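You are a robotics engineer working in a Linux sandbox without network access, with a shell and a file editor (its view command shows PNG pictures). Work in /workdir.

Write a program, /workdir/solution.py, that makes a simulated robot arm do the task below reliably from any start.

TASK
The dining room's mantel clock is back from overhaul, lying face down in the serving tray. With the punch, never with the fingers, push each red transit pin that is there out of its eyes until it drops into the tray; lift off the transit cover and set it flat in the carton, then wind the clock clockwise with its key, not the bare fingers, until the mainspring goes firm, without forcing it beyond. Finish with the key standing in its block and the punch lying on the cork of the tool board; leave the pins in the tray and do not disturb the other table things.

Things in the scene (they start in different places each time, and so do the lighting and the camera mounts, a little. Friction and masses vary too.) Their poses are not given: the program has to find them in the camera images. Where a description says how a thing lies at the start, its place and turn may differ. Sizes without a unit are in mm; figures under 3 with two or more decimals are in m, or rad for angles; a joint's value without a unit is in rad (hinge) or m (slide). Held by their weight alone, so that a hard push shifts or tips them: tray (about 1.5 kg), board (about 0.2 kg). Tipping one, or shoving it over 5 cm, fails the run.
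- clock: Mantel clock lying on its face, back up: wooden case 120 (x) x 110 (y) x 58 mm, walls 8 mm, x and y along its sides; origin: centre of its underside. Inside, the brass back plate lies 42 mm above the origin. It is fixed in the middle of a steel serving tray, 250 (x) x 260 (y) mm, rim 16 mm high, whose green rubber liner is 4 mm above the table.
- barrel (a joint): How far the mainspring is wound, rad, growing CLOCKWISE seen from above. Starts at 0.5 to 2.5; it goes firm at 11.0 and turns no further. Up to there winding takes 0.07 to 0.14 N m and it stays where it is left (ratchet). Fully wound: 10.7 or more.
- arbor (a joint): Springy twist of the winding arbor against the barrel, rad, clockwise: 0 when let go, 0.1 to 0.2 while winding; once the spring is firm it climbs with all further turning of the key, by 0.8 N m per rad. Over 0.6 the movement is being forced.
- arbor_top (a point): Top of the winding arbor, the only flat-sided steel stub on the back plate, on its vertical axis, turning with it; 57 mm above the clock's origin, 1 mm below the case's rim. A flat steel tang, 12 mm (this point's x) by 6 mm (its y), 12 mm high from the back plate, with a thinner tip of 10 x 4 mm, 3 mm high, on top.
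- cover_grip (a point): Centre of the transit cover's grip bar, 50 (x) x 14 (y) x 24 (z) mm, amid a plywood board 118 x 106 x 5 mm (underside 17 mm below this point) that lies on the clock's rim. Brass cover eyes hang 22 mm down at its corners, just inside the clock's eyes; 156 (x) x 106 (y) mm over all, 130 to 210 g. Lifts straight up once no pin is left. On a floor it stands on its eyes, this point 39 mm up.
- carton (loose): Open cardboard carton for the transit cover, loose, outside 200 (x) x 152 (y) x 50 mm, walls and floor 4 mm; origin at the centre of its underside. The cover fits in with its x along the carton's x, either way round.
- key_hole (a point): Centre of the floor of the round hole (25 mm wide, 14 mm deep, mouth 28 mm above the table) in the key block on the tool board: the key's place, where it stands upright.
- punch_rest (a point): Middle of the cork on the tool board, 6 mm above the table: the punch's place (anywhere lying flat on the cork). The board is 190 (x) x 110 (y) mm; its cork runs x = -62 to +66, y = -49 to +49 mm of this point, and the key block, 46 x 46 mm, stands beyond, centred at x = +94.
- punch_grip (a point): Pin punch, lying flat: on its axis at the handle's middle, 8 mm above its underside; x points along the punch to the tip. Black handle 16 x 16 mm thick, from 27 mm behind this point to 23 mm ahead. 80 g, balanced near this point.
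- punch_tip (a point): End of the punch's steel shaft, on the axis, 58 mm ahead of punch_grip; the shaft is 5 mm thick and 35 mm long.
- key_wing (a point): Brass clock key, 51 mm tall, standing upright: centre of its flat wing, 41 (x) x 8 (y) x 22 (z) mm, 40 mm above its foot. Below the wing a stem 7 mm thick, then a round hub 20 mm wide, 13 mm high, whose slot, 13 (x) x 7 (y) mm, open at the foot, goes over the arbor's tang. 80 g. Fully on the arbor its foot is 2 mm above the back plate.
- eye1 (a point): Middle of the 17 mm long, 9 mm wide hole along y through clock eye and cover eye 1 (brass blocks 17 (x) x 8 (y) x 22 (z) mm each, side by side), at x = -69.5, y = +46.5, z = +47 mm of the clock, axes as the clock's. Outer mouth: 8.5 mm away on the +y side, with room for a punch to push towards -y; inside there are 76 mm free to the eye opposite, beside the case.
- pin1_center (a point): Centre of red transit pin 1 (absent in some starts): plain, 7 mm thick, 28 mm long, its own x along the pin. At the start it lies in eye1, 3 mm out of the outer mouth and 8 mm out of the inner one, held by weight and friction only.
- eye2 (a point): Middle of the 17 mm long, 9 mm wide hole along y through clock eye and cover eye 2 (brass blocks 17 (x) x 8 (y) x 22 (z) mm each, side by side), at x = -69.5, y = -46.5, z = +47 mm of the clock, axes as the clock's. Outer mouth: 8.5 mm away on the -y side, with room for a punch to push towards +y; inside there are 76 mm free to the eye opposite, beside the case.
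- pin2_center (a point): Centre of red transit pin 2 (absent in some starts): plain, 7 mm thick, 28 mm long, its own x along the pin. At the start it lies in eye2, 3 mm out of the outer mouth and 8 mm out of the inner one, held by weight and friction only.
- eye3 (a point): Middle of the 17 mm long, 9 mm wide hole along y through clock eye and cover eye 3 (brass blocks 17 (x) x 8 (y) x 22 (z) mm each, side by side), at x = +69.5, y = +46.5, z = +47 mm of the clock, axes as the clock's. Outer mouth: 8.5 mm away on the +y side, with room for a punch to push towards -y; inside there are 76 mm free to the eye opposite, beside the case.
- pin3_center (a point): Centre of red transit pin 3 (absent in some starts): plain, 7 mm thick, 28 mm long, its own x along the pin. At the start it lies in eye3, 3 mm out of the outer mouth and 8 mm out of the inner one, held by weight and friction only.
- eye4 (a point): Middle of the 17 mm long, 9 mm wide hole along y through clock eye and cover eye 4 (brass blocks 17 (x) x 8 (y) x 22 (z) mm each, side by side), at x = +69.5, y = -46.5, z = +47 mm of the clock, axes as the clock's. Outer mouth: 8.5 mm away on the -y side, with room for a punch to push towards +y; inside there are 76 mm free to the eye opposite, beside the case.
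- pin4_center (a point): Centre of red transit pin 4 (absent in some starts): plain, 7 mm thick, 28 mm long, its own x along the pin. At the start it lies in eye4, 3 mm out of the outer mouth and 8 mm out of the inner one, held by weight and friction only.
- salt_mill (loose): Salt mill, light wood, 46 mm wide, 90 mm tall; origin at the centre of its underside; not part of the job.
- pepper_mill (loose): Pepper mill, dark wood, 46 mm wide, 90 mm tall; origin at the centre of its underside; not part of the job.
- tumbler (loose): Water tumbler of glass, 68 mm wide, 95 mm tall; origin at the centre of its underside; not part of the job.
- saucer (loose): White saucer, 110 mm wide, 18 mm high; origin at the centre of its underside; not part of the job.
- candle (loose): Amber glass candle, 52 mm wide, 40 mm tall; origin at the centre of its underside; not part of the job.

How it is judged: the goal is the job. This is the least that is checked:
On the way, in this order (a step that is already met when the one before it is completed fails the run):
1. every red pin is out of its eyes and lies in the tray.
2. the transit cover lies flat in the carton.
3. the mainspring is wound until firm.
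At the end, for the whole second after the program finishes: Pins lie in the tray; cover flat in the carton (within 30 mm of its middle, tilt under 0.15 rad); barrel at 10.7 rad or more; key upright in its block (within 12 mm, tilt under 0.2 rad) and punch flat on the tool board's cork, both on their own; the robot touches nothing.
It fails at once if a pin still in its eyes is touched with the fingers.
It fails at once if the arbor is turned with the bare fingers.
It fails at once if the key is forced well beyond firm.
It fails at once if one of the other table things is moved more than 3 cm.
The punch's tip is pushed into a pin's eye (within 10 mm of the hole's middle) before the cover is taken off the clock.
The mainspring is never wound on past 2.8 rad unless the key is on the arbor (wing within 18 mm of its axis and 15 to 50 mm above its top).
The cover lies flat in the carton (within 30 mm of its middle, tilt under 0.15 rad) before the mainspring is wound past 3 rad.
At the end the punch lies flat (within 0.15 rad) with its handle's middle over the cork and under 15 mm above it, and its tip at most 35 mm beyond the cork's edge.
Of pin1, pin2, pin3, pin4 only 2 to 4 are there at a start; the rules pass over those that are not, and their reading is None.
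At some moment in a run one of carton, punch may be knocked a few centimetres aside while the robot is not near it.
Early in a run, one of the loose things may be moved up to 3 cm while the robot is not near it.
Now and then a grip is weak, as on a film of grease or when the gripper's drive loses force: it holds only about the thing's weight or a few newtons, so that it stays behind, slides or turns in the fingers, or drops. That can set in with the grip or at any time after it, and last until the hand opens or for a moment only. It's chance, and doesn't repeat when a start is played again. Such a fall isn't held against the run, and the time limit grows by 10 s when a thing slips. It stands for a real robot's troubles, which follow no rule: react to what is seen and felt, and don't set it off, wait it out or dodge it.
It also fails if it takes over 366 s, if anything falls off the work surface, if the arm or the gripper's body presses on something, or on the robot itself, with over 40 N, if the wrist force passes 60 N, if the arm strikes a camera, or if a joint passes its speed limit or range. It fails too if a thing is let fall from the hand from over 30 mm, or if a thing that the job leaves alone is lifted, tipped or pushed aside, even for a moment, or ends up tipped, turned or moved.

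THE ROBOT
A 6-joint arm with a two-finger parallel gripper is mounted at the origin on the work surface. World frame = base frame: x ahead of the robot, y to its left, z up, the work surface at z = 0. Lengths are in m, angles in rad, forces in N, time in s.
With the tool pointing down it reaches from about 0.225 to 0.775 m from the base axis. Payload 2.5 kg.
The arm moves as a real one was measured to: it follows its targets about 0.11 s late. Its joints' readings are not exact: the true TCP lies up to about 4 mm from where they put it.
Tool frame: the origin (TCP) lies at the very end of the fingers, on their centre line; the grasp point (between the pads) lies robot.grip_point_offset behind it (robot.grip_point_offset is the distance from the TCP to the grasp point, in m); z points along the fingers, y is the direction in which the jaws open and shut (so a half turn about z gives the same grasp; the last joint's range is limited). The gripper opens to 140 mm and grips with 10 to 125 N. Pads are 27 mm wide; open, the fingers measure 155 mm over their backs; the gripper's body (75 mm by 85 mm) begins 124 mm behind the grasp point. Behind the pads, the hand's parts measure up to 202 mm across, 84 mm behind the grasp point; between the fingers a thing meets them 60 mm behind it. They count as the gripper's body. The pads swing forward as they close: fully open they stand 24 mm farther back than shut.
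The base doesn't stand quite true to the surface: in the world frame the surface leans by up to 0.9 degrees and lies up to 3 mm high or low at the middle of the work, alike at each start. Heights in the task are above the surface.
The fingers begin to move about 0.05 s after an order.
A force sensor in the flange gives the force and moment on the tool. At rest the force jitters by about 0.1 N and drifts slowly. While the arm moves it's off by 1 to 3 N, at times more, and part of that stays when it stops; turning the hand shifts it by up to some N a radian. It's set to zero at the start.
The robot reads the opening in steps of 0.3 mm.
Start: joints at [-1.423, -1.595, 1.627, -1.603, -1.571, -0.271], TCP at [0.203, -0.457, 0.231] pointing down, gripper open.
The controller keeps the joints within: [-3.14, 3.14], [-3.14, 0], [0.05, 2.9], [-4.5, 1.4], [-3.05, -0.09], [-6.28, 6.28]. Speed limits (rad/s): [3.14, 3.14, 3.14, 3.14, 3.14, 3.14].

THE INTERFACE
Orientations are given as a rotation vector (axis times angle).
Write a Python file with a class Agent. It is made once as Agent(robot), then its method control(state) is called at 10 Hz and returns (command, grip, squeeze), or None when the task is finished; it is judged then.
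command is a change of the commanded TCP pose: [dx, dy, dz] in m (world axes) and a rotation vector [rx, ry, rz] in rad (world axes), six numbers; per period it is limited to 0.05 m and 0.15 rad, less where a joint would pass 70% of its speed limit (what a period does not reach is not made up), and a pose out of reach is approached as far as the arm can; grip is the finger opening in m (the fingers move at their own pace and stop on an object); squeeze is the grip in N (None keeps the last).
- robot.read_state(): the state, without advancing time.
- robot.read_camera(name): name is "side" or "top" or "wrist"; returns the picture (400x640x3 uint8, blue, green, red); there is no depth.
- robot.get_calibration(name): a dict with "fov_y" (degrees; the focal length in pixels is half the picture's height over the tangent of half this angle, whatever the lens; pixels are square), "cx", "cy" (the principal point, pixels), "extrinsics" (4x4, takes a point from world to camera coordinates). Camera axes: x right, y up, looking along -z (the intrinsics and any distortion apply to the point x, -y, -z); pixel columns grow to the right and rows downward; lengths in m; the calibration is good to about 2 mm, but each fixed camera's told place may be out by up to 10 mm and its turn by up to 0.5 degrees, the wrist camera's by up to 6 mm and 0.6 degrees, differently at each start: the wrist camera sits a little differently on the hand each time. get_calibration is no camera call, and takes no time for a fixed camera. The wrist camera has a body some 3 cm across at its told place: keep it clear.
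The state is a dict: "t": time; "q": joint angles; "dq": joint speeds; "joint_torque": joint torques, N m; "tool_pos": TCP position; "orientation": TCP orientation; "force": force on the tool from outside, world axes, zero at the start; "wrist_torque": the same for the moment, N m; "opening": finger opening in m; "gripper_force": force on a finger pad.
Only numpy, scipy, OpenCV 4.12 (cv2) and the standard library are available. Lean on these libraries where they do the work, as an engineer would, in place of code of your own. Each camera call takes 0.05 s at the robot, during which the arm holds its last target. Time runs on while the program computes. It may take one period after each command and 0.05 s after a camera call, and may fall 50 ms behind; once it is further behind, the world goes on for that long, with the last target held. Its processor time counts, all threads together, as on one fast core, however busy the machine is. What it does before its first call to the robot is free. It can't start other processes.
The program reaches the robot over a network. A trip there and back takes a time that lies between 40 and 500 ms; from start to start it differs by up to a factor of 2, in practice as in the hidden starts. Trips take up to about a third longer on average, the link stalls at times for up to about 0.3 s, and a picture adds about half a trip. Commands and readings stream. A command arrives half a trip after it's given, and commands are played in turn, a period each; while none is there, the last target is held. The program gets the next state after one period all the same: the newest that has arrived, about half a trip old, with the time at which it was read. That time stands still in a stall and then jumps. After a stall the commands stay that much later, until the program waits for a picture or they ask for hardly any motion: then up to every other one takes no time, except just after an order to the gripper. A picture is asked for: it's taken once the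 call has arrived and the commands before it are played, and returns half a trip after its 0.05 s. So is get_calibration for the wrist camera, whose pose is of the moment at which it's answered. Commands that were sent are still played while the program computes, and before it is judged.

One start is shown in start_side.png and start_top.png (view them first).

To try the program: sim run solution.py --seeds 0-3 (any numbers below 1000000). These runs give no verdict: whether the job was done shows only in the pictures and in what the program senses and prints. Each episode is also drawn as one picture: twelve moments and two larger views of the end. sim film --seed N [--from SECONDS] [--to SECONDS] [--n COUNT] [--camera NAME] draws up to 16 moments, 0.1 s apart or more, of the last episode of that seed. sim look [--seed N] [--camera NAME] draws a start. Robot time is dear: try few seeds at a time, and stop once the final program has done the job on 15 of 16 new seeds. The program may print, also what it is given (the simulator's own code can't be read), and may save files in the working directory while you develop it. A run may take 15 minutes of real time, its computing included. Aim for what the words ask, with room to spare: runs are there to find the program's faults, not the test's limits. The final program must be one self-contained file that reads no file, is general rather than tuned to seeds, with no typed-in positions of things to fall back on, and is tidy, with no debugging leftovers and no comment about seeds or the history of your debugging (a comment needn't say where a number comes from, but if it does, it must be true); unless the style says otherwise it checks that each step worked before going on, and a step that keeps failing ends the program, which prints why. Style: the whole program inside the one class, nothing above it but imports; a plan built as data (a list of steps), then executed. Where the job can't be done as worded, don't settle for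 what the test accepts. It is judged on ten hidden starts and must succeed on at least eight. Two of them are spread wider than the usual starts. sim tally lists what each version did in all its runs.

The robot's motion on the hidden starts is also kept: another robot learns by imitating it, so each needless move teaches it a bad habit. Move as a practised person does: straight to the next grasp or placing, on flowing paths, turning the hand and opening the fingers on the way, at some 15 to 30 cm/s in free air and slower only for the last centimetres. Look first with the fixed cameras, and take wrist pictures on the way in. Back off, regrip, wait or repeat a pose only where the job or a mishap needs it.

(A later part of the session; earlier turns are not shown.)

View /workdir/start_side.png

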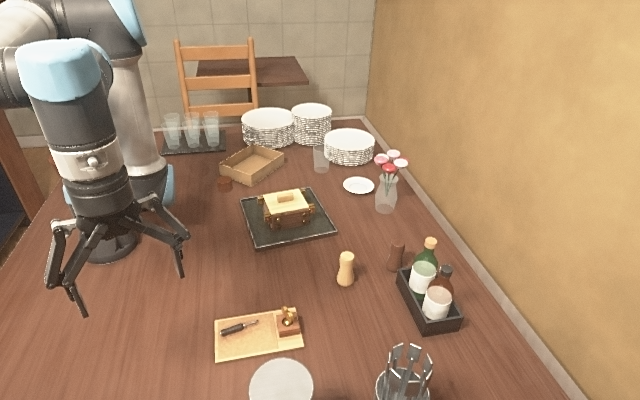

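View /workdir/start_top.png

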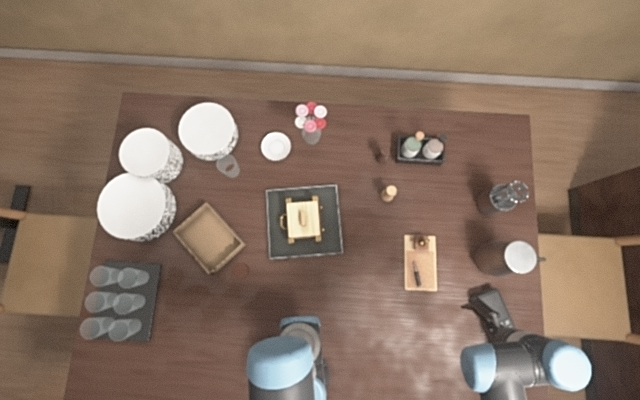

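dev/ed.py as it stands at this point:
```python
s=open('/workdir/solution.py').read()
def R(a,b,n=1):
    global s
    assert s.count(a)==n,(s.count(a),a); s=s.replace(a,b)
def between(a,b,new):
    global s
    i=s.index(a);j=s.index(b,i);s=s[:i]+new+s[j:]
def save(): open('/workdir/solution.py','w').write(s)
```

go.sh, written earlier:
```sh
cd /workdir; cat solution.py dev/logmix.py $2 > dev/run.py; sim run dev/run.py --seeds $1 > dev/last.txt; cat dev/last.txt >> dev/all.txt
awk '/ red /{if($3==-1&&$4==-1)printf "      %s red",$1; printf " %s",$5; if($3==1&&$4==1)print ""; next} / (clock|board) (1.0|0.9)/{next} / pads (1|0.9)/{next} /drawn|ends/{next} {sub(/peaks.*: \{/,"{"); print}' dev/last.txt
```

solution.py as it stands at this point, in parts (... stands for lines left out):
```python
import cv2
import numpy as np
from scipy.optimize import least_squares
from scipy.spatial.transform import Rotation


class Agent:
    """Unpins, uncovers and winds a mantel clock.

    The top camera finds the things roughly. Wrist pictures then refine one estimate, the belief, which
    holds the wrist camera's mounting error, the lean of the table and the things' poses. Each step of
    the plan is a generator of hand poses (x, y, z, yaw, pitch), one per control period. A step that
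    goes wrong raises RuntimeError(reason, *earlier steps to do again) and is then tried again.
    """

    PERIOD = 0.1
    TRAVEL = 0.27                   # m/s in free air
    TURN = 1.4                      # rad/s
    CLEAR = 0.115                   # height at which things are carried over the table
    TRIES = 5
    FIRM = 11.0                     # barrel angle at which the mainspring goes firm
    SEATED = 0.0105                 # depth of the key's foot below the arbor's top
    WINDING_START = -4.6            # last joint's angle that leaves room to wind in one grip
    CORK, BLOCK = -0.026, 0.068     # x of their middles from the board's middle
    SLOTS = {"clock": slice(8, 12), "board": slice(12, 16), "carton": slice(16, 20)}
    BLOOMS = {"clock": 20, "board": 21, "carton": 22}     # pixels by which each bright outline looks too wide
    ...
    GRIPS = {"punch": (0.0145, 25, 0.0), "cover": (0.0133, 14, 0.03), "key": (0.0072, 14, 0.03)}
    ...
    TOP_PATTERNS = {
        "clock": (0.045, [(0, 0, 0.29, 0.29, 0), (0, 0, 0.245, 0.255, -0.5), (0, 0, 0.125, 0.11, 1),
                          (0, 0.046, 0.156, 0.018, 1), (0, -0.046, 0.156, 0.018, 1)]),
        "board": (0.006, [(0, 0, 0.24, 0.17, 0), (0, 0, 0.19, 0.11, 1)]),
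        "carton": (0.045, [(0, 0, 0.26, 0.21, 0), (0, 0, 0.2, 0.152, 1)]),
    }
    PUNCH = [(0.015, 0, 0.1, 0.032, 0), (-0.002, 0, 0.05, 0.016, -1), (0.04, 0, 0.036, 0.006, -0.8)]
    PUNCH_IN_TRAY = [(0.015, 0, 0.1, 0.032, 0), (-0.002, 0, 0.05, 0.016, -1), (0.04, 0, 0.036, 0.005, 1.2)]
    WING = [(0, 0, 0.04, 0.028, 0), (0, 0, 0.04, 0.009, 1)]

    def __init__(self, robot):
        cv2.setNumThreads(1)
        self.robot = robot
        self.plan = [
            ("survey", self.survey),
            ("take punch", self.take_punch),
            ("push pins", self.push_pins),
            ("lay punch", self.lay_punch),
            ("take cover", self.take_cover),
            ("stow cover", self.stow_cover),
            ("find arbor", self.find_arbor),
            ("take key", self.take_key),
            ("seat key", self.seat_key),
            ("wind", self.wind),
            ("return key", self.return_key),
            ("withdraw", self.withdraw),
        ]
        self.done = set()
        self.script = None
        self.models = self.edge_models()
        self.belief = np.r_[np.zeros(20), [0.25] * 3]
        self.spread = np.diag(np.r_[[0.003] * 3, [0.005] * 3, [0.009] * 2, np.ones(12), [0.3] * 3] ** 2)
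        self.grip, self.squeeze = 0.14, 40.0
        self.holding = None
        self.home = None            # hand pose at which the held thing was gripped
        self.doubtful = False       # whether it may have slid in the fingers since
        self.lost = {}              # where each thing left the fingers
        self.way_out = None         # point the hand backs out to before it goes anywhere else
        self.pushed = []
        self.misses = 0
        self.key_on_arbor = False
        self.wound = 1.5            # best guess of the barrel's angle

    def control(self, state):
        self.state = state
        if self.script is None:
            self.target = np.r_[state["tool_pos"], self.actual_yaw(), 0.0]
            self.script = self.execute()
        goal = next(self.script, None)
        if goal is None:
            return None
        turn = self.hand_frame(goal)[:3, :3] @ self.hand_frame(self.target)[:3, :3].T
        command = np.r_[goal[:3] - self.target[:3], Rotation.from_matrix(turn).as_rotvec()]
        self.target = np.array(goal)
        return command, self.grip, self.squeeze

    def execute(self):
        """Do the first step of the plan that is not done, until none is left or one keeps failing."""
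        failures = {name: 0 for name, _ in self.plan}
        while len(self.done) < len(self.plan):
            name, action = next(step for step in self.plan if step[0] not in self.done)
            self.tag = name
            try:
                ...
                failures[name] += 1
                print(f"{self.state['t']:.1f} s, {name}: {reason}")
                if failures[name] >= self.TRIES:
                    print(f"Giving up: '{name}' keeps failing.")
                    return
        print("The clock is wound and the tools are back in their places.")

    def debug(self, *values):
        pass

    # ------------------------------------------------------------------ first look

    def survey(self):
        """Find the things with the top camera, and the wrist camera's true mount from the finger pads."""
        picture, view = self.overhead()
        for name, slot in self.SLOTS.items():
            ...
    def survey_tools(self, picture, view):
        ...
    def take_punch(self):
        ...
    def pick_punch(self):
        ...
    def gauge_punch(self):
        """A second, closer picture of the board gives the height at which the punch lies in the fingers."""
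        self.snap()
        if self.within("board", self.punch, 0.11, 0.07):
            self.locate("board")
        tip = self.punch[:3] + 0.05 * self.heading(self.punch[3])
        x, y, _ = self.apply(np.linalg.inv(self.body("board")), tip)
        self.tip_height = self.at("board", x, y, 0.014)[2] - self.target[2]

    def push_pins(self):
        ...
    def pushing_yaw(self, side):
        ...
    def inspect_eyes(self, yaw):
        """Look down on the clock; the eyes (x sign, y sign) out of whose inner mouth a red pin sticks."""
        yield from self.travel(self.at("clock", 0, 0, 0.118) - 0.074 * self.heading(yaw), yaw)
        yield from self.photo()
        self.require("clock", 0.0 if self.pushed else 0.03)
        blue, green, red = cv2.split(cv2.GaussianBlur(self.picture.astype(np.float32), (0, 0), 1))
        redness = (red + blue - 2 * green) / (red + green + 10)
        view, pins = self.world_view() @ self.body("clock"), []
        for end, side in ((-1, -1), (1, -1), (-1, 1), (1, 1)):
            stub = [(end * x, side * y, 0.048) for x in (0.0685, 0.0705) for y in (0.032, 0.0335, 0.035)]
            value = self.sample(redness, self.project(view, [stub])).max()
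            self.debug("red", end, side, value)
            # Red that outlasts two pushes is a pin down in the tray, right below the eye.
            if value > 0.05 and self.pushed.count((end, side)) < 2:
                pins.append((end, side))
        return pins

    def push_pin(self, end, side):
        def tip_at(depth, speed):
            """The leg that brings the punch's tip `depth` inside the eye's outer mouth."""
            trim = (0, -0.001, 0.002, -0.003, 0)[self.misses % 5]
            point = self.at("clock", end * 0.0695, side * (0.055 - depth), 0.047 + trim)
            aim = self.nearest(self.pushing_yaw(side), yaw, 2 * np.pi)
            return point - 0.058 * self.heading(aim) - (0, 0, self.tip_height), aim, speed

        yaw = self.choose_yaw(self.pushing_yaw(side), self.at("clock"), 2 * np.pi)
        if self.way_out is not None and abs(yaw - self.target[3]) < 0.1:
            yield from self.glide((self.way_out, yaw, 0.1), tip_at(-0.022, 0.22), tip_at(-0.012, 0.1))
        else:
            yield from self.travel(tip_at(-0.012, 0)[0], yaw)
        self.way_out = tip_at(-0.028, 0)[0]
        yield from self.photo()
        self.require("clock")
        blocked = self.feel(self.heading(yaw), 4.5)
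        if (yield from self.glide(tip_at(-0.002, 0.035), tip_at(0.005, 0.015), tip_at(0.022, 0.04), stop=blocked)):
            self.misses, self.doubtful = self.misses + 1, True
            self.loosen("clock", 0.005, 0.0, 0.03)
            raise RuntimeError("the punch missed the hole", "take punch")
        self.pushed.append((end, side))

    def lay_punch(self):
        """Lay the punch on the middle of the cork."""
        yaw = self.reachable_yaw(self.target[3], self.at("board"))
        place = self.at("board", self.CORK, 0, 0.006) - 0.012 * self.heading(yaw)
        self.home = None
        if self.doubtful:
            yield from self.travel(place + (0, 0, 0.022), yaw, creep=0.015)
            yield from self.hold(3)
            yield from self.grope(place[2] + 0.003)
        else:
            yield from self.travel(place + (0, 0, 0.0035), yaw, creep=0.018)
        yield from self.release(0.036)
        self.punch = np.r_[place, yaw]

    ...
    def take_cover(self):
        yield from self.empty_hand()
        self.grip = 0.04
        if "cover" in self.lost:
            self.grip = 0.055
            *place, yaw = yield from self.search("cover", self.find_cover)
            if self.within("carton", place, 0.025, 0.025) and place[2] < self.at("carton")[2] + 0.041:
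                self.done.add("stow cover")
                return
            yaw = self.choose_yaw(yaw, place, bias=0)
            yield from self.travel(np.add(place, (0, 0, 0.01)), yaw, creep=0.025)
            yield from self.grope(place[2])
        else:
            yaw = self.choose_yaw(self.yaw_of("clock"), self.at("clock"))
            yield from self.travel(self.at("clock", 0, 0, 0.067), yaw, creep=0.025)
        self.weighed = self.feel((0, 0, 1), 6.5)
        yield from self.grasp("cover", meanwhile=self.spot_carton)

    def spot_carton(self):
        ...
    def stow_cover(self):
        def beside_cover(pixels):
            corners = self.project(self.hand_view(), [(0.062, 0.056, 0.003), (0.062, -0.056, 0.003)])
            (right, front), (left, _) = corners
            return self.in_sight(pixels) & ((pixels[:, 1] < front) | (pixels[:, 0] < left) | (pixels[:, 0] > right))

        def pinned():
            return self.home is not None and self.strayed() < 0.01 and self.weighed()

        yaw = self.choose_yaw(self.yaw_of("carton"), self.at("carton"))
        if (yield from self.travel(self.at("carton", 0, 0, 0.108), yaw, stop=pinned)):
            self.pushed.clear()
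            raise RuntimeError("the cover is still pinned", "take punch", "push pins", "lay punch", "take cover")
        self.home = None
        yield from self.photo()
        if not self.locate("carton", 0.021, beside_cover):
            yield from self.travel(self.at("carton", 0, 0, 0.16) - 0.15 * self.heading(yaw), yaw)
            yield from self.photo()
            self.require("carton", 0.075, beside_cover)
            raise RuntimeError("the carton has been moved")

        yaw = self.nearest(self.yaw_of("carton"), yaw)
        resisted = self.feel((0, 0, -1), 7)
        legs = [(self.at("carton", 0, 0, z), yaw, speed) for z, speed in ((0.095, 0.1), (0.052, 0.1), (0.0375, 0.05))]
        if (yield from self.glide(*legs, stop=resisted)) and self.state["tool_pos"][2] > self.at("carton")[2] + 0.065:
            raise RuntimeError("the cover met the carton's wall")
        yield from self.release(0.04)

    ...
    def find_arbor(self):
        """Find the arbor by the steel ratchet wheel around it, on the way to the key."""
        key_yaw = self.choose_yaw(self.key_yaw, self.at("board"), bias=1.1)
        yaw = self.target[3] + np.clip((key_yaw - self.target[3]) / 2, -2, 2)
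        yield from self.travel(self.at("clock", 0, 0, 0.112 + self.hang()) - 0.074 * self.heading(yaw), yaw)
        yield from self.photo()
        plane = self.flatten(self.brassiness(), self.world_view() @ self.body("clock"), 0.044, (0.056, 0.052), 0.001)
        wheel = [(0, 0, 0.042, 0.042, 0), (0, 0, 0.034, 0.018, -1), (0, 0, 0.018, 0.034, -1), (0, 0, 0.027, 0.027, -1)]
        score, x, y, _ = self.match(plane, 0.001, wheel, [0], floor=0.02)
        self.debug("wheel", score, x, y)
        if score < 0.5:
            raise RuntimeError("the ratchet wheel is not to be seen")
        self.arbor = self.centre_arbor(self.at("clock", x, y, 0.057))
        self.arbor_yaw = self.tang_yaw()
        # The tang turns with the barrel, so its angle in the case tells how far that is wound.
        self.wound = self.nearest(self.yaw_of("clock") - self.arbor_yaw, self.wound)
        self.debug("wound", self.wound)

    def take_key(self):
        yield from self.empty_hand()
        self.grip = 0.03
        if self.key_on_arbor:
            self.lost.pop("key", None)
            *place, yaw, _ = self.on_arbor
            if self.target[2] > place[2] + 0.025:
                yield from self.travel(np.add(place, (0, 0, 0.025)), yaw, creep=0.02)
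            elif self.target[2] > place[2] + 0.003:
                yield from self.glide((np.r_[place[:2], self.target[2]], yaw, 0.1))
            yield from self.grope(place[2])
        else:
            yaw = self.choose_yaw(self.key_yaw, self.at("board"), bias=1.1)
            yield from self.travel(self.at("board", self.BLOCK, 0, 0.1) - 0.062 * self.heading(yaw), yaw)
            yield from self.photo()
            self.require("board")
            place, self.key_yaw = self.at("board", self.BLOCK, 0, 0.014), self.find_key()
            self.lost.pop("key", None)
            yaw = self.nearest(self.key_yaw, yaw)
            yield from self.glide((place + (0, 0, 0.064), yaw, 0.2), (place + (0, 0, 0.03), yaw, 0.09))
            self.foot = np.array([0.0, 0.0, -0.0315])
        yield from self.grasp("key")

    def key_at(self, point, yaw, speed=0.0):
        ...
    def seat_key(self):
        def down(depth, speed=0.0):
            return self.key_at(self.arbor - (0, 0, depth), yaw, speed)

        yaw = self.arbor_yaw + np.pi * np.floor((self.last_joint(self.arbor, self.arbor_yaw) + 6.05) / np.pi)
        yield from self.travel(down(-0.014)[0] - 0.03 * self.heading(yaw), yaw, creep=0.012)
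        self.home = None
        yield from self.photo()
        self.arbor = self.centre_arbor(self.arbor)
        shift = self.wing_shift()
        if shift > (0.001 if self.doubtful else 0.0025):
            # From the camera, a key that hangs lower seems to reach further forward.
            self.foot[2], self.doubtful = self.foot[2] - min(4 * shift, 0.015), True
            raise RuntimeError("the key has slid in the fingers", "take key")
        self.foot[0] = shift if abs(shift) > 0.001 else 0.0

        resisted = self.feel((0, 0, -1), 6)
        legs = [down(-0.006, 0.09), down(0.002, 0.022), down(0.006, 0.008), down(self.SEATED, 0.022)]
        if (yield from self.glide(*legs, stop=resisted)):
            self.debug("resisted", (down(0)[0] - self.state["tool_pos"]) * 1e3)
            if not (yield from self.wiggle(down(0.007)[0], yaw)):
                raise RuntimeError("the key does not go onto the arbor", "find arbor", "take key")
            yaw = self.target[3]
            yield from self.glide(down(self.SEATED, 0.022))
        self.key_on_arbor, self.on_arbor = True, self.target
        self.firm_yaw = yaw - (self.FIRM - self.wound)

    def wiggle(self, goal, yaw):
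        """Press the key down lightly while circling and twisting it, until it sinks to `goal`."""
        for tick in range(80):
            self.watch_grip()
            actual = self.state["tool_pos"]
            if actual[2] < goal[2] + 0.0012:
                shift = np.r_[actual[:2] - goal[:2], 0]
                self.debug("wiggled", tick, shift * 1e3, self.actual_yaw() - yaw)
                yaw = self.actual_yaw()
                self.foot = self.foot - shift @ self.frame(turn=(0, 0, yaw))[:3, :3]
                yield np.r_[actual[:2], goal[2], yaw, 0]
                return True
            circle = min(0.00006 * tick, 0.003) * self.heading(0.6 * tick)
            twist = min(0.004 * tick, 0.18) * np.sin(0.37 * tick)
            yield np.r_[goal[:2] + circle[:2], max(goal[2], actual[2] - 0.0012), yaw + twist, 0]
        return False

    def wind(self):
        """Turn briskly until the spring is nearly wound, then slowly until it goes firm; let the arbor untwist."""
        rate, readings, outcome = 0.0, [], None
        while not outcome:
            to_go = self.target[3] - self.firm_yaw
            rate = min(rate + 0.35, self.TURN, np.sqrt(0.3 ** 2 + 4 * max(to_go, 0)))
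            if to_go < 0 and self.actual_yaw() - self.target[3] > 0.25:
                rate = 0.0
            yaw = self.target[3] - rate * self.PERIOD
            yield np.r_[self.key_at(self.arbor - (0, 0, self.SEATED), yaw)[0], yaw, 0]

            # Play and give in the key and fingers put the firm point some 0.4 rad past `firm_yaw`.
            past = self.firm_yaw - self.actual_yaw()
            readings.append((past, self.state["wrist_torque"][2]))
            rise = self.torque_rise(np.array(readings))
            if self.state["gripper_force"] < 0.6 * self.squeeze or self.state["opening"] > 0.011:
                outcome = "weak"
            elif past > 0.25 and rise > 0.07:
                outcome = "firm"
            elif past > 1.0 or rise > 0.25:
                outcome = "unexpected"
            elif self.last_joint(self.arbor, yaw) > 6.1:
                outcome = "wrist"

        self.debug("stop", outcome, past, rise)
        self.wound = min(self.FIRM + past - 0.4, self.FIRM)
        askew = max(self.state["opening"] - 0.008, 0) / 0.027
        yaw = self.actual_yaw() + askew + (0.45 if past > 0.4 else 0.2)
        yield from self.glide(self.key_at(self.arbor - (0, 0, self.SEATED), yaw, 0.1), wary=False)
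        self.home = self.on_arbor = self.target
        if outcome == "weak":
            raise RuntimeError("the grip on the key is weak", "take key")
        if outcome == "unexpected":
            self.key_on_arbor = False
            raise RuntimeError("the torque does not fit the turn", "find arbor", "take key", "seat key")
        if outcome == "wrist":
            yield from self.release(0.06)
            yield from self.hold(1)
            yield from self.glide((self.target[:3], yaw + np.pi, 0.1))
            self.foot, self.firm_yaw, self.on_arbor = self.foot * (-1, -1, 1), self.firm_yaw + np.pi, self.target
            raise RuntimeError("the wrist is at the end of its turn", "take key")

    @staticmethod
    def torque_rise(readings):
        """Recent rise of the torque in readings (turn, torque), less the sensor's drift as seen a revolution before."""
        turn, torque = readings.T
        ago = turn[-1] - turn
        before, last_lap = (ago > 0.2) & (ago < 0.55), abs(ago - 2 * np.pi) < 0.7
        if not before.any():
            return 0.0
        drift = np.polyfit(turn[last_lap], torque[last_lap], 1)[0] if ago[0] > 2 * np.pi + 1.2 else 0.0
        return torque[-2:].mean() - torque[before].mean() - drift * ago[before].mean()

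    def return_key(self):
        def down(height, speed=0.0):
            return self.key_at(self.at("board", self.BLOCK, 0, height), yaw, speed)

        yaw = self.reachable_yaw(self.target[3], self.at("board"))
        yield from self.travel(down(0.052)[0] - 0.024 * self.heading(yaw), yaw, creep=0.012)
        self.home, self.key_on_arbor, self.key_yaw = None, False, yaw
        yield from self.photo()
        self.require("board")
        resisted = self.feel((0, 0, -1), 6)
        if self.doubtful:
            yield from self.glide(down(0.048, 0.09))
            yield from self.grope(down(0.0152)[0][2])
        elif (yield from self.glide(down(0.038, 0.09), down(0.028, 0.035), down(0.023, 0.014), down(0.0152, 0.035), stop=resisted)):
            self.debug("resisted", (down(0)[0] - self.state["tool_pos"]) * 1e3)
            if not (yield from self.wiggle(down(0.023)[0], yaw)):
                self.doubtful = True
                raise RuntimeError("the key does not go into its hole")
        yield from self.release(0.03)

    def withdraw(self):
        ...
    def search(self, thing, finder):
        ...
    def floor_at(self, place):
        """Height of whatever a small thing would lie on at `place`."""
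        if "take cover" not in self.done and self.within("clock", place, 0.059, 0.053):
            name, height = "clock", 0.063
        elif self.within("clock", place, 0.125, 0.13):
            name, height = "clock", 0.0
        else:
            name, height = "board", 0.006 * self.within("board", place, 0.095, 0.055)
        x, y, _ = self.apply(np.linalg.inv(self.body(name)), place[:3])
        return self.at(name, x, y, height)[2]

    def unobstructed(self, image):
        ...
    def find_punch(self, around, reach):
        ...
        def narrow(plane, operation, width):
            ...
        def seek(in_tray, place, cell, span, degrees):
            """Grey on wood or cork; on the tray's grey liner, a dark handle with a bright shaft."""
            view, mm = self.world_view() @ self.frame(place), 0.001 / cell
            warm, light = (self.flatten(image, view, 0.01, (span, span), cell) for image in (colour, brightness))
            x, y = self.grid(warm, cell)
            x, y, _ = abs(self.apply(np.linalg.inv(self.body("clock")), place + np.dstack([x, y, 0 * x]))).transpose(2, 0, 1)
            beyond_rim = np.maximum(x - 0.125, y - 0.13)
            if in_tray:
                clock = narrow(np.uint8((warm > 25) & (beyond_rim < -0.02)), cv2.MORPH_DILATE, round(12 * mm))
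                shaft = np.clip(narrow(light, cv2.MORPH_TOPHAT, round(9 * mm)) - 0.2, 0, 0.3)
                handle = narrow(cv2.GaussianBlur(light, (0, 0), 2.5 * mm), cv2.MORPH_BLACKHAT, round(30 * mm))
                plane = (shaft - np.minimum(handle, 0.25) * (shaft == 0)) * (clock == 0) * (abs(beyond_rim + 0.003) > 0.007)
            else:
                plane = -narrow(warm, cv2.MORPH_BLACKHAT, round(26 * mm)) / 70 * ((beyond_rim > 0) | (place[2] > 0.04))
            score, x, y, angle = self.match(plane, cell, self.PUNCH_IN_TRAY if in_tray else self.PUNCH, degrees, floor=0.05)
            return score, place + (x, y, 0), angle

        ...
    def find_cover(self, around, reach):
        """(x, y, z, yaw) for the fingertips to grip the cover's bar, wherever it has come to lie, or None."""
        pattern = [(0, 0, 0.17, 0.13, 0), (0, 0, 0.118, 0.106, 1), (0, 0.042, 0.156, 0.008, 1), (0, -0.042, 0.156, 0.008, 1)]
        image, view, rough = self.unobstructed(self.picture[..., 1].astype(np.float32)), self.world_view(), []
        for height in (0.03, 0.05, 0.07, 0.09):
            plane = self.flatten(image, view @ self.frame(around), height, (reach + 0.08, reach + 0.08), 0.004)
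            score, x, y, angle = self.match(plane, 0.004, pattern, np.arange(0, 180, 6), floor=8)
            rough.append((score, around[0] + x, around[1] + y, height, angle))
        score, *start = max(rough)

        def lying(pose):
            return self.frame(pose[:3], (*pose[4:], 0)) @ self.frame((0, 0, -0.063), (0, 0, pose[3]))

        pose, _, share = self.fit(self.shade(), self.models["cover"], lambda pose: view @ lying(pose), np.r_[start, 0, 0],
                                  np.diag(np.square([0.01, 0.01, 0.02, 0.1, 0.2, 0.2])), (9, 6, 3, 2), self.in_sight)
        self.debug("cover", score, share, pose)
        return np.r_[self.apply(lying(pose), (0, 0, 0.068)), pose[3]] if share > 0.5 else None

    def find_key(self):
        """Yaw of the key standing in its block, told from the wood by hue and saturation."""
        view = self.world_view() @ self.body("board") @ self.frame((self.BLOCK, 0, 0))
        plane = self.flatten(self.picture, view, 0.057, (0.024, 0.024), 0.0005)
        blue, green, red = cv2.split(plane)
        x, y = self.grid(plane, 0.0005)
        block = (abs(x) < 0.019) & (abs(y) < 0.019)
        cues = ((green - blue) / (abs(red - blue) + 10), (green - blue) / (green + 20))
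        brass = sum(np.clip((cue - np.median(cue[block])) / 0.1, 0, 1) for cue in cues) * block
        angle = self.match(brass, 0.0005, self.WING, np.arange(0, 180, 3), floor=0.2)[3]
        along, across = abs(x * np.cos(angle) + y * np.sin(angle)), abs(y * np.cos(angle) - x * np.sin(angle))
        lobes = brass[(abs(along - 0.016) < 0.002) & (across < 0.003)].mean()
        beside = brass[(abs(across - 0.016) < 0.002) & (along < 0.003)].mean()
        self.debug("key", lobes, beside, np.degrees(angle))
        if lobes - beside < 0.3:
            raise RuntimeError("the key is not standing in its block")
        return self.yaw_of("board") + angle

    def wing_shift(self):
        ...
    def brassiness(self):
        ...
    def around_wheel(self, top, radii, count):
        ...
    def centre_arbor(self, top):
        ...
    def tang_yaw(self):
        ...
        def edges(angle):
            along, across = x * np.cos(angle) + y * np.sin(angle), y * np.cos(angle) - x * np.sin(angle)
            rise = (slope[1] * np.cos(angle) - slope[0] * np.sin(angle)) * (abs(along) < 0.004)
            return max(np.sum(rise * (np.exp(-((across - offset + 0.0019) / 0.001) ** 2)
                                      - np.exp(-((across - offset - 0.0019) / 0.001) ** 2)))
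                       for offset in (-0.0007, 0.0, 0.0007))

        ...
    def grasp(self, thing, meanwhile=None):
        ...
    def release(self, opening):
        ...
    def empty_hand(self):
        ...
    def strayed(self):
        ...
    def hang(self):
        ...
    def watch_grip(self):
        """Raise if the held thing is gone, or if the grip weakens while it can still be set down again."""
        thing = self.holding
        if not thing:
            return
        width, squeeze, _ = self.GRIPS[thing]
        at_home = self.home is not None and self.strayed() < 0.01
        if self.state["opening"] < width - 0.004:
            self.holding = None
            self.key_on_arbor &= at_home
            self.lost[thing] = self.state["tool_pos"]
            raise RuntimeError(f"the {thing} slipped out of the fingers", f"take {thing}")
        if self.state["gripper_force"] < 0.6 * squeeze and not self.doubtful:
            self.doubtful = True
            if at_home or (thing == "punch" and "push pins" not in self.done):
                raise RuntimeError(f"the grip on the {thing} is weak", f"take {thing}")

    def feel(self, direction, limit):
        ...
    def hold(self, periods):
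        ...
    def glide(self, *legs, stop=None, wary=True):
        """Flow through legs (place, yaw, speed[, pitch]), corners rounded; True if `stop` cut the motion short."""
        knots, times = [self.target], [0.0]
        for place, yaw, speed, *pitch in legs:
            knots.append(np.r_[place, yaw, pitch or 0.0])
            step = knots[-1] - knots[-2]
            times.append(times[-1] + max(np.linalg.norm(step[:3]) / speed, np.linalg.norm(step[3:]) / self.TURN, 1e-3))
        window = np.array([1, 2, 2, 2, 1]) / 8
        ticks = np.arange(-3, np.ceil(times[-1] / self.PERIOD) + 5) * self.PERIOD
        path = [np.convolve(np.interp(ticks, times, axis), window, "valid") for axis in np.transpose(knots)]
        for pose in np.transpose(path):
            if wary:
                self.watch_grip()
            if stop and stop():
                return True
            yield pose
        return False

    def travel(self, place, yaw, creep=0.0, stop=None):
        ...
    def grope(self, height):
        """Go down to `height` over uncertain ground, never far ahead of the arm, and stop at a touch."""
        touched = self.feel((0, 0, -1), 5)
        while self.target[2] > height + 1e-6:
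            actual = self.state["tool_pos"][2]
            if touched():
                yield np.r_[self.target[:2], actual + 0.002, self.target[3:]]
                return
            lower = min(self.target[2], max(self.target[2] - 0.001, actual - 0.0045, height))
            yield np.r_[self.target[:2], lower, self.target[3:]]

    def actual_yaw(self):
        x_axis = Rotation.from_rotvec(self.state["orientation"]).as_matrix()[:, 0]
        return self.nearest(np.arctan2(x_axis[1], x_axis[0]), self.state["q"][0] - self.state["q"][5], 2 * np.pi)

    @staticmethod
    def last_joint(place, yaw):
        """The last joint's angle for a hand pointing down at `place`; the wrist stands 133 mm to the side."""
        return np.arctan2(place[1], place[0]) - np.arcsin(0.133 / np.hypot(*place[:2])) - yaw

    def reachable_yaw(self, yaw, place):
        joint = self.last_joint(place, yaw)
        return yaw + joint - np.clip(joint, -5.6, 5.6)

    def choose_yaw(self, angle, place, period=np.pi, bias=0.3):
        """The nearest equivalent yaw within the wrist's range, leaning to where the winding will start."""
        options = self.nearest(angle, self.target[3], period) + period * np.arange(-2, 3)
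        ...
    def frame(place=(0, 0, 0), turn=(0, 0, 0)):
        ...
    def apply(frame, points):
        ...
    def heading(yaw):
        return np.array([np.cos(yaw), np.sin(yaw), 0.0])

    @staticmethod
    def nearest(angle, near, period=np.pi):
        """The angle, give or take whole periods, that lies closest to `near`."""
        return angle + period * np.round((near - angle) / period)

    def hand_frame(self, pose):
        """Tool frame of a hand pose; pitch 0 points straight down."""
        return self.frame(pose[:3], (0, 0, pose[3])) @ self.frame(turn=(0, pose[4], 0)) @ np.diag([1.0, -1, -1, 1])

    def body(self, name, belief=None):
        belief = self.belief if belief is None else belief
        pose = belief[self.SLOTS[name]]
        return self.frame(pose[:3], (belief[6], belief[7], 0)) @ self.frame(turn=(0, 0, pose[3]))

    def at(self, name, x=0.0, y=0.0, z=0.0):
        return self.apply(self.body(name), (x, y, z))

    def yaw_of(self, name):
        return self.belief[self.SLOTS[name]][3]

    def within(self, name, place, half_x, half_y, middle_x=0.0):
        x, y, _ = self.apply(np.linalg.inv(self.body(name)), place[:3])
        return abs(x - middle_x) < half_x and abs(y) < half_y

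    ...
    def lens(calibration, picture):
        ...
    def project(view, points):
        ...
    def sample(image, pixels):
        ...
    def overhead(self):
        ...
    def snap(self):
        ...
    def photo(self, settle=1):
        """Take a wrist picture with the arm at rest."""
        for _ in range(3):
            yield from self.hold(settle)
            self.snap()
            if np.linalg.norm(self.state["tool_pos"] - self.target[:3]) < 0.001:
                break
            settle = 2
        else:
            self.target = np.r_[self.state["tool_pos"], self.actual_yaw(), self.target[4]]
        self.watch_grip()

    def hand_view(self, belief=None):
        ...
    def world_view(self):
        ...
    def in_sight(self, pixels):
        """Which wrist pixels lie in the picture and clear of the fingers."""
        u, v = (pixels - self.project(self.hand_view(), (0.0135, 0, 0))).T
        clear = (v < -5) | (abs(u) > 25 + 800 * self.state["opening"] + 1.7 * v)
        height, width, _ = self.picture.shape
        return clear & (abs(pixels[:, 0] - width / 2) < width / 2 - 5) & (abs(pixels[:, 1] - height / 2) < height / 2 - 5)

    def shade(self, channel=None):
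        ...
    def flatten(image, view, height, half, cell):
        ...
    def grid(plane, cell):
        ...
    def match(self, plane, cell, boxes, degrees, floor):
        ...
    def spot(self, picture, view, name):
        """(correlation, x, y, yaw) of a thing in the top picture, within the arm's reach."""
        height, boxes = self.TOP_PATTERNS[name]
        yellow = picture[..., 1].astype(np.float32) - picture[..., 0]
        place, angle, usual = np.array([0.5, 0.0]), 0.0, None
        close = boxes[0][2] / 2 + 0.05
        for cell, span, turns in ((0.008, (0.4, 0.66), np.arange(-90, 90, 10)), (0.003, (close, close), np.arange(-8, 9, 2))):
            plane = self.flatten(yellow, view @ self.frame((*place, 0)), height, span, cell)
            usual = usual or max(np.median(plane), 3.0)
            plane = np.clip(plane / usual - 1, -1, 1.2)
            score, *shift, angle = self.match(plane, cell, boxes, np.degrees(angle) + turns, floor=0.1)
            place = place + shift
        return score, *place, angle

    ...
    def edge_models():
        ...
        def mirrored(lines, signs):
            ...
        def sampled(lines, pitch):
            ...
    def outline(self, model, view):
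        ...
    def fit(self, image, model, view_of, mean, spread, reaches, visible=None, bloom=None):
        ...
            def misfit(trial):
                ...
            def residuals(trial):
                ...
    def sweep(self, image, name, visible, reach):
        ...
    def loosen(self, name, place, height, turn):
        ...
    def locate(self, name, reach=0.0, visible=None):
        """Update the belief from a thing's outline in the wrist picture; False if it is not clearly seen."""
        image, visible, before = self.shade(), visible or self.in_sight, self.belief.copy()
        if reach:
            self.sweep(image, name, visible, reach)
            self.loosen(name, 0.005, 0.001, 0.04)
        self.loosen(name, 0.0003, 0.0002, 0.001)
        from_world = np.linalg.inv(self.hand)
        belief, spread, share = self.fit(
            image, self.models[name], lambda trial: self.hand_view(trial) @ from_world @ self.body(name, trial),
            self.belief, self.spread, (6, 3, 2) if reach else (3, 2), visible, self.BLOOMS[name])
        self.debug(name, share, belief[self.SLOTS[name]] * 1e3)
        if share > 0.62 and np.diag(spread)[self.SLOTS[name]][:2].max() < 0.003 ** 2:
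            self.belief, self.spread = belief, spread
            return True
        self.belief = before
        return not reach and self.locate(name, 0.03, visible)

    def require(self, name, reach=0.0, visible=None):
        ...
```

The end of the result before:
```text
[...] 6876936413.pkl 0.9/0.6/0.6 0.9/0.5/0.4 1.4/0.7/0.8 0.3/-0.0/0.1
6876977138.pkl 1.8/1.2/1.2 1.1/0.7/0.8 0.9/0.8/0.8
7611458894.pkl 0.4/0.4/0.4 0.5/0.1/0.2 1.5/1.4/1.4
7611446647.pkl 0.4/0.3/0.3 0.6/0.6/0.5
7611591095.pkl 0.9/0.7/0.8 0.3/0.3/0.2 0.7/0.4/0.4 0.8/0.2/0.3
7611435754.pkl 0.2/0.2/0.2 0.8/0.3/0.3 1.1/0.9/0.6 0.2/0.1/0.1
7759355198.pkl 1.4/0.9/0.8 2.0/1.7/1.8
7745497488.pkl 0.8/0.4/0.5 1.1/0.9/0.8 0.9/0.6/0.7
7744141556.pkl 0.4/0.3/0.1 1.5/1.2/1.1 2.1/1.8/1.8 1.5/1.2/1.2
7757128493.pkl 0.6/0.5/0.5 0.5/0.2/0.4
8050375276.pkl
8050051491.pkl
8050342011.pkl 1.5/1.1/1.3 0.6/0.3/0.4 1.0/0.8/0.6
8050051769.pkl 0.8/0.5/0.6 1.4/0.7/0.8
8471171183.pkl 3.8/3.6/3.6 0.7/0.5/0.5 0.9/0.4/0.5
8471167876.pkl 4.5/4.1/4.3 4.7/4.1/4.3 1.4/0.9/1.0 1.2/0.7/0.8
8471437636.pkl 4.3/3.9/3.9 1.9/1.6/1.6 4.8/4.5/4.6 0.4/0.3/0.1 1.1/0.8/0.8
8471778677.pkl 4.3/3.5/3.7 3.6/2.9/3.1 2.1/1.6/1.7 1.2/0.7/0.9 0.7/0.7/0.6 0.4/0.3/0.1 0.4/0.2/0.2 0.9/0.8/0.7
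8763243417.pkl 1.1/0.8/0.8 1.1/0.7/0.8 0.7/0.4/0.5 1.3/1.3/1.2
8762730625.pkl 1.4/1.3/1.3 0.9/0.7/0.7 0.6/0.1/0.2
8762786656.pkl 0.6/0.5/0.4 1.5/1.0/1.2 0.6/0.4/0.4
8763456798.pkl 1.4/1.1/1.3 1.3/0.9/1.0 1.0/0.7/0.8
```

```bash
cd /workdir/dev && cp ../solution.py sol_v15.py && cat > e9.py <<'E'
from ed import *
import ed,re
# miss detection
R('''        self.way_out = tip_at(-0.028, 0)[0]
        yield from self.photo()
        self.require("clock")
        blocked = self.feel(self.heading(yaw), 4.5)
        if (yield from self.glide(tip_at(-0.002, 0.035), tip_at(0.005, 0.015), tip_at(0.022, 0.04), stop=blocked)):
            self.misses, self.doubtful = self.misses + 1, True
            self.loosen("clock", 0.005, 0.0, 0.03)
            raise RuntimeError("the punch missed the hole", "take punch")
        self.pushed.append((end, side))
''','''        self.way_out, before = tip_at(-0.028, 0)[0], self.at("clock")
        yield from self.photo()
        self.require("clock")
        shoved = np.linalg.norm(self.at("clock") - before) > 0.008
        blocked = self.feel(self.heading(yaw), 3.0)
        legs = [tip_at(-0.002, 0.035), tip_at(0.005, 0.015), tip_at(0.022, 0.04)]
        if shoved or (yield from self.glide(*legs, stop=blocked)):
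            self.misses, self.doubtful = self.misses + 1, True
            self.loosen("clock", 0.005, 0.0, 0.03)
            raise RuntimeError("the punch missed a hole", "take punch")
        self.pushed.append((end, side))
''')
R('''        self.require("clock", 0.0 if self.pushed else 0.03)
''','''        self.require("clock", 0.0 if self.pushed and not self.misses else 0.03)
''')
R('''        if share > 0.62 and np.diag(spread)[self.SLOTS[name]][:2].max() < 0.003 ** 2:
''','''        if share > (0.62 if reach else 0.72) and np.diag(spread)[self.SLOTS[name]][:2].max() < 0.003 ** 2:
''')
# no pitch
R("hand poses (x, y, z, yaw, pitch), one","hand poses (x, y, z, yaw), one")
R('self.actual_yaw(), 0.0]','self.actual_yaw()]')
R('''        turn = self.hand_frame(goal)[:3, :3] @ self.hand_frame(self.target)[:3, :3].T
        command = np.r_[goal[:3] - self.target[:3], Rotation.from_matrix(turn).as_rotvec()]
        self.target = np.array(goal)
        return command, self.grip, self.squeeze
''','''        *move, turn = goal - self.target
        self.target = np.array(goal)
        return np.r_[move, 0, 0, turn], self.grip, self.squeeze
''')
R("goal[2], yaw, 0]","goal[2], yaw]")
R("yaw + twist, 0]","yaw + twist]")
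R("yaw)[0], yaw, 0]","yaw)[0], yaw]")
R("*place, yaw, _ = self.on_arbor","*place, yaw = self.on_arbor")
R("legs (place, yaw, speed[, pitch]),","legs (place, yaw, speed),")
R("for place, yaw, speed, *pitch in legs:","for place, yaw, speed in legs:")
R("np.r_[place, yaw, pitch or 0.0]","np.r_[place, yaw]")
R("np.linalg.norm(step[3:]) / self.TURN","abs(step[3]) / self.TURN")
R("self.target[3:]]","self.target[3]]",2)
R("self.actual_yaw(), self.target[4]]","self.actual_yaw()]")
between("    def hand_frame(","    def body(","")
save()
E
python3 e9.py; cd ..; grep -n "pitch" solution.py; awk 'length>120{print FILENAME":"FNR": "length}' solution.py | wc -l;  awk 'length>120{print FNR": "$0}' solution.py
```

```text
969:        def sampled(lines, pitch):
973:                count = max(2, int(length / pitch))
14
142:         along, across, _ = np.moveaxis(np.dstack([x - px, y - py, 0 * x]) @ self.frame(turn=(0, 0, angle))[:3, :3], 2, 0)
184:             yield from self.glide(*[(place + (0, 0, z), yaw, speed) for z, speed in ((over, 0.2), (0.02, 0.2), (0.002, 0.08))])
486:         elif (yield from self.glide(down(0.038, 0.09), down(0.028, 0.035), down(0.023, 0.014), down(0.0152, 0.035), stop=resisted)):
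503:             if self.within("board", found, 0.058, 0.043, self.CORK) and self.within("board", tip, 0.085, 0.075, self.CORK):
553:             x, y, _ = abs(self.apply(np.linalg.inv(self.body("clock")), place + np.dstack([x, y, 0 * x]))).transpose(2, 0, 1)
559:                 plane = (shaft - np.minimum(handle, 0.25) * (shaft == 0)) * (clock == 0) * (abs(beyond_rim + 0.003) > 0.007)
562:             score, x, y, angle = self.match(plane, cell, self.PUNCH_IN_TRAY if in_tray else self.PUNCH, degrees, floor=0.05)
579:         pattern = [(0, 0, 0.17, 0.13, 0), (0, 0, 0.118, 0.106, 1), (0, 0.042, 0.156, 0.008, 1), (0, -0.042, 0.156, 0.008, 1)]
590:         pose, _, share = self.fit(self.shade(), self.models["cover"], lambda pose: view @ lying(pose), np.r_[start, 0, 0],
645:         self.debug("arbor", self.apply(np.linalg.inv(self.body("clock")), top) * 1e3, circle.x[2], np.median(abs(circle.fun)))
902:         return clear & (abs(pixels[:, 0] - width / 2) < width / 2 - 5) & (abs(pixels[:, 1] - height / 2) < height / 2 - 5)
939:             turned = cv2.warpAffine(plane.astype(np.float32), warp, (size, size), flags=cv2.INTER_LINEAR | cv2.WARP_INVERSE_MAP,
952:         for cell, span, turns in ((0.008, (0.4, 0.66), np.arange(-90, 90, 10)), (0.003, (close, close), np.arange(-8, 9, 2))):
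999:         """Draw a model onto the picture's edges from a Gaussian prior: (mean, covariance, share of points on an edge)."""
```

```bash
cd /workdir/dev && cat > e10.py <<'E'
from ed import *
R('''        along, across, _ = np.moveaxis(np.dstack([x - px, y - py, 0 * x]) @ self.frame(turn=(0, 0, angle))[:3, :3], 2, 0)
''','''        along, across = self.turned(x - px, y - py, angle)
''')
R('''        along, across = abs(x * np.cos(angle) + y * np.sin(angle)), abs(y * np.cos(angle) - x * np.sin(angle))
''','''        along, across = np.abs(self.turned(x, y, angle))
''')
R('''            along, across = x * np.cos(angle) + y * np.sin(angle), y * np.cos(angle) - x * np.sin(angle)
            rise = (slope[1] * np.cos(angle) - slope[0] * np.sin(angle)) * (abs(along) < 0.004)
''','''            along, across = self.turned(x, y, angle)
            rise = self.turned(*slope, angle)[1] * (abs(along) < 0.004)
''')
R('''    @staticmethod
    def nearest(''','''    @staticmethod
    def turned(x, y, angle):
        """Components of (x, y) along and across the direction `angle`."""
        return x * np.cos(angle) + y * np.sin(angle), y * np.cos(angle) - x * np.sin(angle)

    @staticmethod
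    def nearest(''')
R('''            yield from self.glide(*[(place + (0, 0, z), yaw, speed) for z, speed in ((over, 0.2), (0.02, 0.2), (0.002, 0.08))])
''','''            descent = ((over, 0.2), (0.02, 0.2), (0.002, 0.08))
            yield from self.glide(*[(place + (0, 0, z), yaw, speed) for z, speed in descent])
''')
R('''        resisted = self.feel((0, 0, -1), 6)
        if self.doubtful:
''','''        resisted = self.feel((0, 0, -1), 6)
        legs = [down(0.038, 0.09), down(0.028, 0.035), down(0.023, 0.014), down(0.0152, 0.035)]
        if self.doubtful:
''')
R("self.glide(down(0.038, 0.09), down(0.028, 0.035), down(0.023, 0.014), down(0.0152, 0.035), stop=resisted)","self.glide(*legs, stop=resisted)")
R('''            if self.within("board", found, 0.058, 0.043, self.CORK) and self.within("board", tip, 0.085, 0.075, self.CORK):
''','''            if (self.within("board", found, 0.058, 0.043, self.CORK)
                    and self.within("board", tip, 0.085, 0.075, self.CORK)):
''')
R('''            x, y, _ = abs(self.apply(np.linalg.inv(self.body("clock")), place + np.dstack([x, y, 0 * x]))).transpose(2, 0, 1)
            beyond_rim = np.maximum(x - 0.125, y - 0.13)
''','''            from_clock = abs(self.local("clock", place + np.dstack([x, y, 0 * x])))
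            beyond_rim = np.maximum(from_clock[..., 0] - 0.125, from_clock[..., 1] - 0.13)
''')
R('''                plane = (shaft - np.minimum(handle, 0.25) * (shaft == 0)) * (clock == 0) * (abs(beyond_rim + 0.003) > 0.007)
''','''                free = (clock == 0) & (abs(beyond_rim + 0.003) > 0.007)
                plane, pattern = (shaft - np.minimum(handle, 0.25) * (shaft == 0)) * free, self.PUNCH_IN_TRAY
''')
R('''                plane = -narrow(warm, cv2.MORPH_BLACKHAT, round(26 * mm)) / 70 * ((beyond_rim > 0) | (place[2] > 0.04))
            score, x, y, angle = self.match(plane, cell, self.PUNCH_IN_TRAY if in_tray else self.PUNCH, degrees, floor=0.05)
''','''                free = (beyond_rim > 0) | (place[2] > 0.04)
                plane, pattern = -narrow(warm, cv2.MORPH_BLACKHAT, round(26 * mm)) / 70 * free, self.PUNCH
            score, x, y, angle = self.match(plane, cell, pattern, degrees, floor=0.05)
''')
R('self.apply(np.linalg.inv(self.body("board")), tip)','self.local("board", tip)')
R('self.apply(np.linalg.inv(self.body(name)), place[:3])','self.local(name, place[:3])',2)
R('self.apply(np.linalg.inv(self.body("clock")), top)','self.local("clock", top)')
R('''    def yaw_of(''','''    def local(self, name, points):
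        return self.apply(np.linalg.inv(self.body(name)), points)

    def yaw_of(''')
R('''        pattern = [(0, 0, 0.17, 0.13, 0), (0, 0, 0.118, 0.106, 1), (0, 0.042, 0.156, 0.008, 1), (0, -0.042, 0.156, 0.008, 1)]
''','')
R("self.match(plane, 0.004, pattern,","self.match(plane, 0.004, self.COVER,")
R('''        wheel = [(0, 0, 0.042, 0.042, 0), (0, 0, 0.034, 0.018, -1), (0, 0, 0.018, 0.034, -1), (0, 0, 0.027, 0.027, -1)]
''','')
R("self.match(plane, 0.001, wheel,","self.match(plane, 0.001, self.WHEEL,")
R('''(0, 0, 0.04, 0.009, 1)]
''','''(0, 0, 0.04, 0.009, 1)]
    COVER = [(0, 0, 0.17, 0.13, 0), (0, 0, 0.118, 0.106, 1), (0, 0.042, 0.156, 0.008, 1), (0, -0.042, 0.156, 0.008, 1)]
    WHEEL = [(0, 0, 0.042, 0.042, 0), (0, 0, 0.034, 0.018, -1), (0, 0, 0.018, 0.034, -1), (0, 0, 0.027, 0.027, -1)]
''')
R('''        pose, _, share = self.fit(self.shade(), self.models["cover"], lambda pose: view @ lying(pose), np.r_[start, 0, 0],
                                  np.diag(np.square([0.01, 0.01, 0.02, 0.1, 0.2, 0.2])), (9, 6, 3, 2), self.in_sight)
''','''        spread = np.diag(np.square([0.01, 0.01, 0.02, 0.1, 0.2, 0.2]))
        pose, _, share = self.fit(self.shade(), self.models["cover"], lambda trial: view @ lying(trial),
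                                  np.r_[start, 0, 0], spread, (9, 6, 3, 2), self.in_sight)
''')
R('''        height, width, _ = self.picture.shape
        return clear & (abs(pixels[:, 0] - width / 2) < width / 2 - 5) & (abs(pixels[:, 1] - height / 2) < height / 2 - 5)
''','''        middle = np.array(self.picture.shape[1::-1]) / 2
        return clear & (abs(pixels - middle) < middle - 5).all(axis=1)
''')
R('''            turned = cv2.warpAffine(plane.astype(np.float32), warp, (size, size), flags=cv2.INTER_LINEAR | cv2.WARP_INVERSE_MAP,
                                    borderValue=float(plane.mean()))
''','''            turned = cv2.warpAffine(plane.astype(np.float32), warp, (size, size),
                                    flags=cv2.INTER_LINEAR | cv2.WARP_INVERSE_MAP, borderValue=float(plane.mean()))
''')
R('''        place, angle, usual = np.array([0.5, 0.0]), 0.0, None
        close = boxes[0][2] / 2 + 0.05
        for cell, span, turns in ((0.008, (0.4, 0.66), np.arange(-90, 90, 10)), (0.003, (close, close), np.arange(-8, 9, 2))):
''','''        place, angle, usual = np.array(self.WORKSPACE[0]), 0.0, None
        coarse = 0.008, self.WORKSPACE[1], np.arange(-90, 90, 10)
        fine = 0.003, [boxes[0][2] / 2 + 0.05] * 2, np.arange(-8, 9, 2)
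        for cell, span, turns in (coarse, fine):
''')
R('''    TRIES = 5
''','''    WORKSPACE = (0.5, 0.0), (0.4, 0.66)     # middle and half size of the area that is searched
    TRIES = 5
''')
R('''"""Draw a model onto the picture's edges from a Gaussian prior: (mean, covariance, share of points on an edge)."""''','''"""Draw a model onto the picture's edges from a Gaussian prior: (mean, covariance, share on an edge)."""''')
between('''        self.done = set()''','''    def control(''','''        self.done = set()
        self.script = None
        self.state = None
        self.target = None          # hand pose last commanded
        self.grip, self.squeeze = 0.14, 40.0
        self.way_out = None         # point the hand backs out to before it goes anywhere else

        # The belief: shift and turn of the wrist camera, lean of the table, then SLOTS and BLOOMS.
        self.belief = np.r_[np.zeros(20), [0.25] * 3]
        self.spread = np.diag(np.r_[[0.003] * 3, [0.005] * 3, [0.009] * 2, np.ones(12), [0.3] * 3] ** 2)
        self.models = self.edge_models()
        self.told_view = None       # tool frame to wrist pixels, by the calibration
        self.picture = None         # last wrist picture
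        self.hand = None            # tool frame at that picture
        self.clock_from_top = None  # the clock's place as the top camera has it

        self.holding = None
        self.home = None            # hand pose at which the held thing was gripped
        self.doubtful = False       # whether it may have slid in the fingers since
        self.lost = {}              # where each thing left the fingers

        self.punch = None           # x, y, height of the underside and yaw of the punch's grip
        self.tip_height = None      # of the held punch's tip above the fingertips
        self.pushed = []            # eyes that the punch has been through
        self.misses = 0
        self.cover_stuck = None     # test for a pull beyond the cover's weight

        self.key_yaw = None
        self.foot = None            # the held key's foot, from the fingertips
        self.arbor = None           # place of its top
        self.arbor_yaw = None
        self.on_arbor = None        # hand pose that grips the key, as long as that is on the arbor
        self.wound = 1.5            # best guess of the barrel's angle
        self.firm_yaw = None        # hand yaw at which the barrel should reach FIRM

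''')
R("self.weighed","self.cover_stuck",2)
R("        if self.key_on_arbor:\n","        if self.on_arbor is not None:\n")
R("        self.key_on_arbor, self.on_arbor = True, self.target\n","        self.on_arbor = self.target\n")
R("            self.key_on_arbor = False\n","            self.on_arbor = None\n")
R("self.home, self.key_on_arbor, self.key_yaw = None, False, yaw","self.home, self.on_arbor, self.key_yaw = None, None, yaw")
R("            self.key_on_arbor &= at_home\n","            self.on_arbor = self.on_arbor if at_home else None\n")
R('''        self.wound = min(self.FIRM + past - 0.4, self.FIRM)
''','''        if outcome == "firm":
            print(f"{self.state['t']:.1f} s: the mainspring went firm; the torque rose by {rise:.2f} N m.")
        self.wound = min(self.FIRM + past - 0.4, self.FIRM)
''')
save()
E
python3 e10.py; cd ..; grep -n key_on_arbor solution.py; awk 'length>120{print FNR": "$0}' solution.py
cp solution.py dev/sol_dev.py
cat > dev/strip.py <<'E'
import re
s=open('/workdir/dev/sol_dev.py').read()
s=s.replace('''    def debug(self, *values):
        pass

''','')
s=re.sub(r'(?m)^ *self\.(debug\(.*|tag = name)\n','',s)
open('/workdir/solution.py','w').write(s)
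E
sed -i "s#/workdir/solution.py#/workdir/dev/sol_dev.py#g" dev/ed.py dev/off.py; sed -i 's#cat solution.py#cat dev/sol_dev.py#' dev/go.sh
python3 dev/strip.py; grep -n "debug\|tag" solution.py; python3 -m pyflakes solution.py; python3 -c "
import solution; solution.Agent(None)"; echo "dict(tiperr=0.0045,short=1)" > dev/fault.txt; bash dev/go.sh 34,36 dev/fault.py | cut -c1-150
```

```text
seed 34: ran (51.59 s, 0.26 s of it while the program computed)
  {'wrist_N': 4.42, 'joint_speed': 0.39}
  printed:
    /workdir/data/r_9143749821.pkl
      0.5 pads 0.857
      2.9 punch 0.914 [0.523, -0.263, 0.002] 5.72
      7.5 red 0.29 0.259 0.315 0.317
    9.6 s, push pins: the punch missed a hole
      16.3 punch 0.901 [0.53, -0.303, 0.002] 1.702
      20.6 red 0.307 0.271 0.312 0.324
      39.2 red -0.035 -0.017 -0.017 -0.025
      45.4 carton top 0.876 0.36 0.337 -1.292
      48.5 carton 1.0 [361.75, 350.81, -1.5, -1308.81]
    The clock is wound and the tools are back in their places.
seed 36: ran (47.47 s, 0.4 s of it while the program computed)
  {'wrist_N': 4.17, 'joint_speed': 0.39}
  printed:
    /workdir/data/r_9143783807.pkl
      2.5 punch 0.906 [0.367, -0.392, 0.001] 6.12
      7.5 red -0.035 0.202 0.231 -0.022
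    9.9 s, push pins: the punch missed a hole
      17.3 punch 0.829 [0.369, -0.414, 0.001] 1.484
      22.3 red -0.036 0.247 0.231 -0.023
      33.9 red -0.034 -0.019 -0.029 -0.025
      41.0 carton top 0.908 0.379 0.322 -0.384
      44.3 carton 1.0 [382.3, 325.06, -1.8, -393.76]
    The clock is wound and the tools are back in their places.
2 run
```

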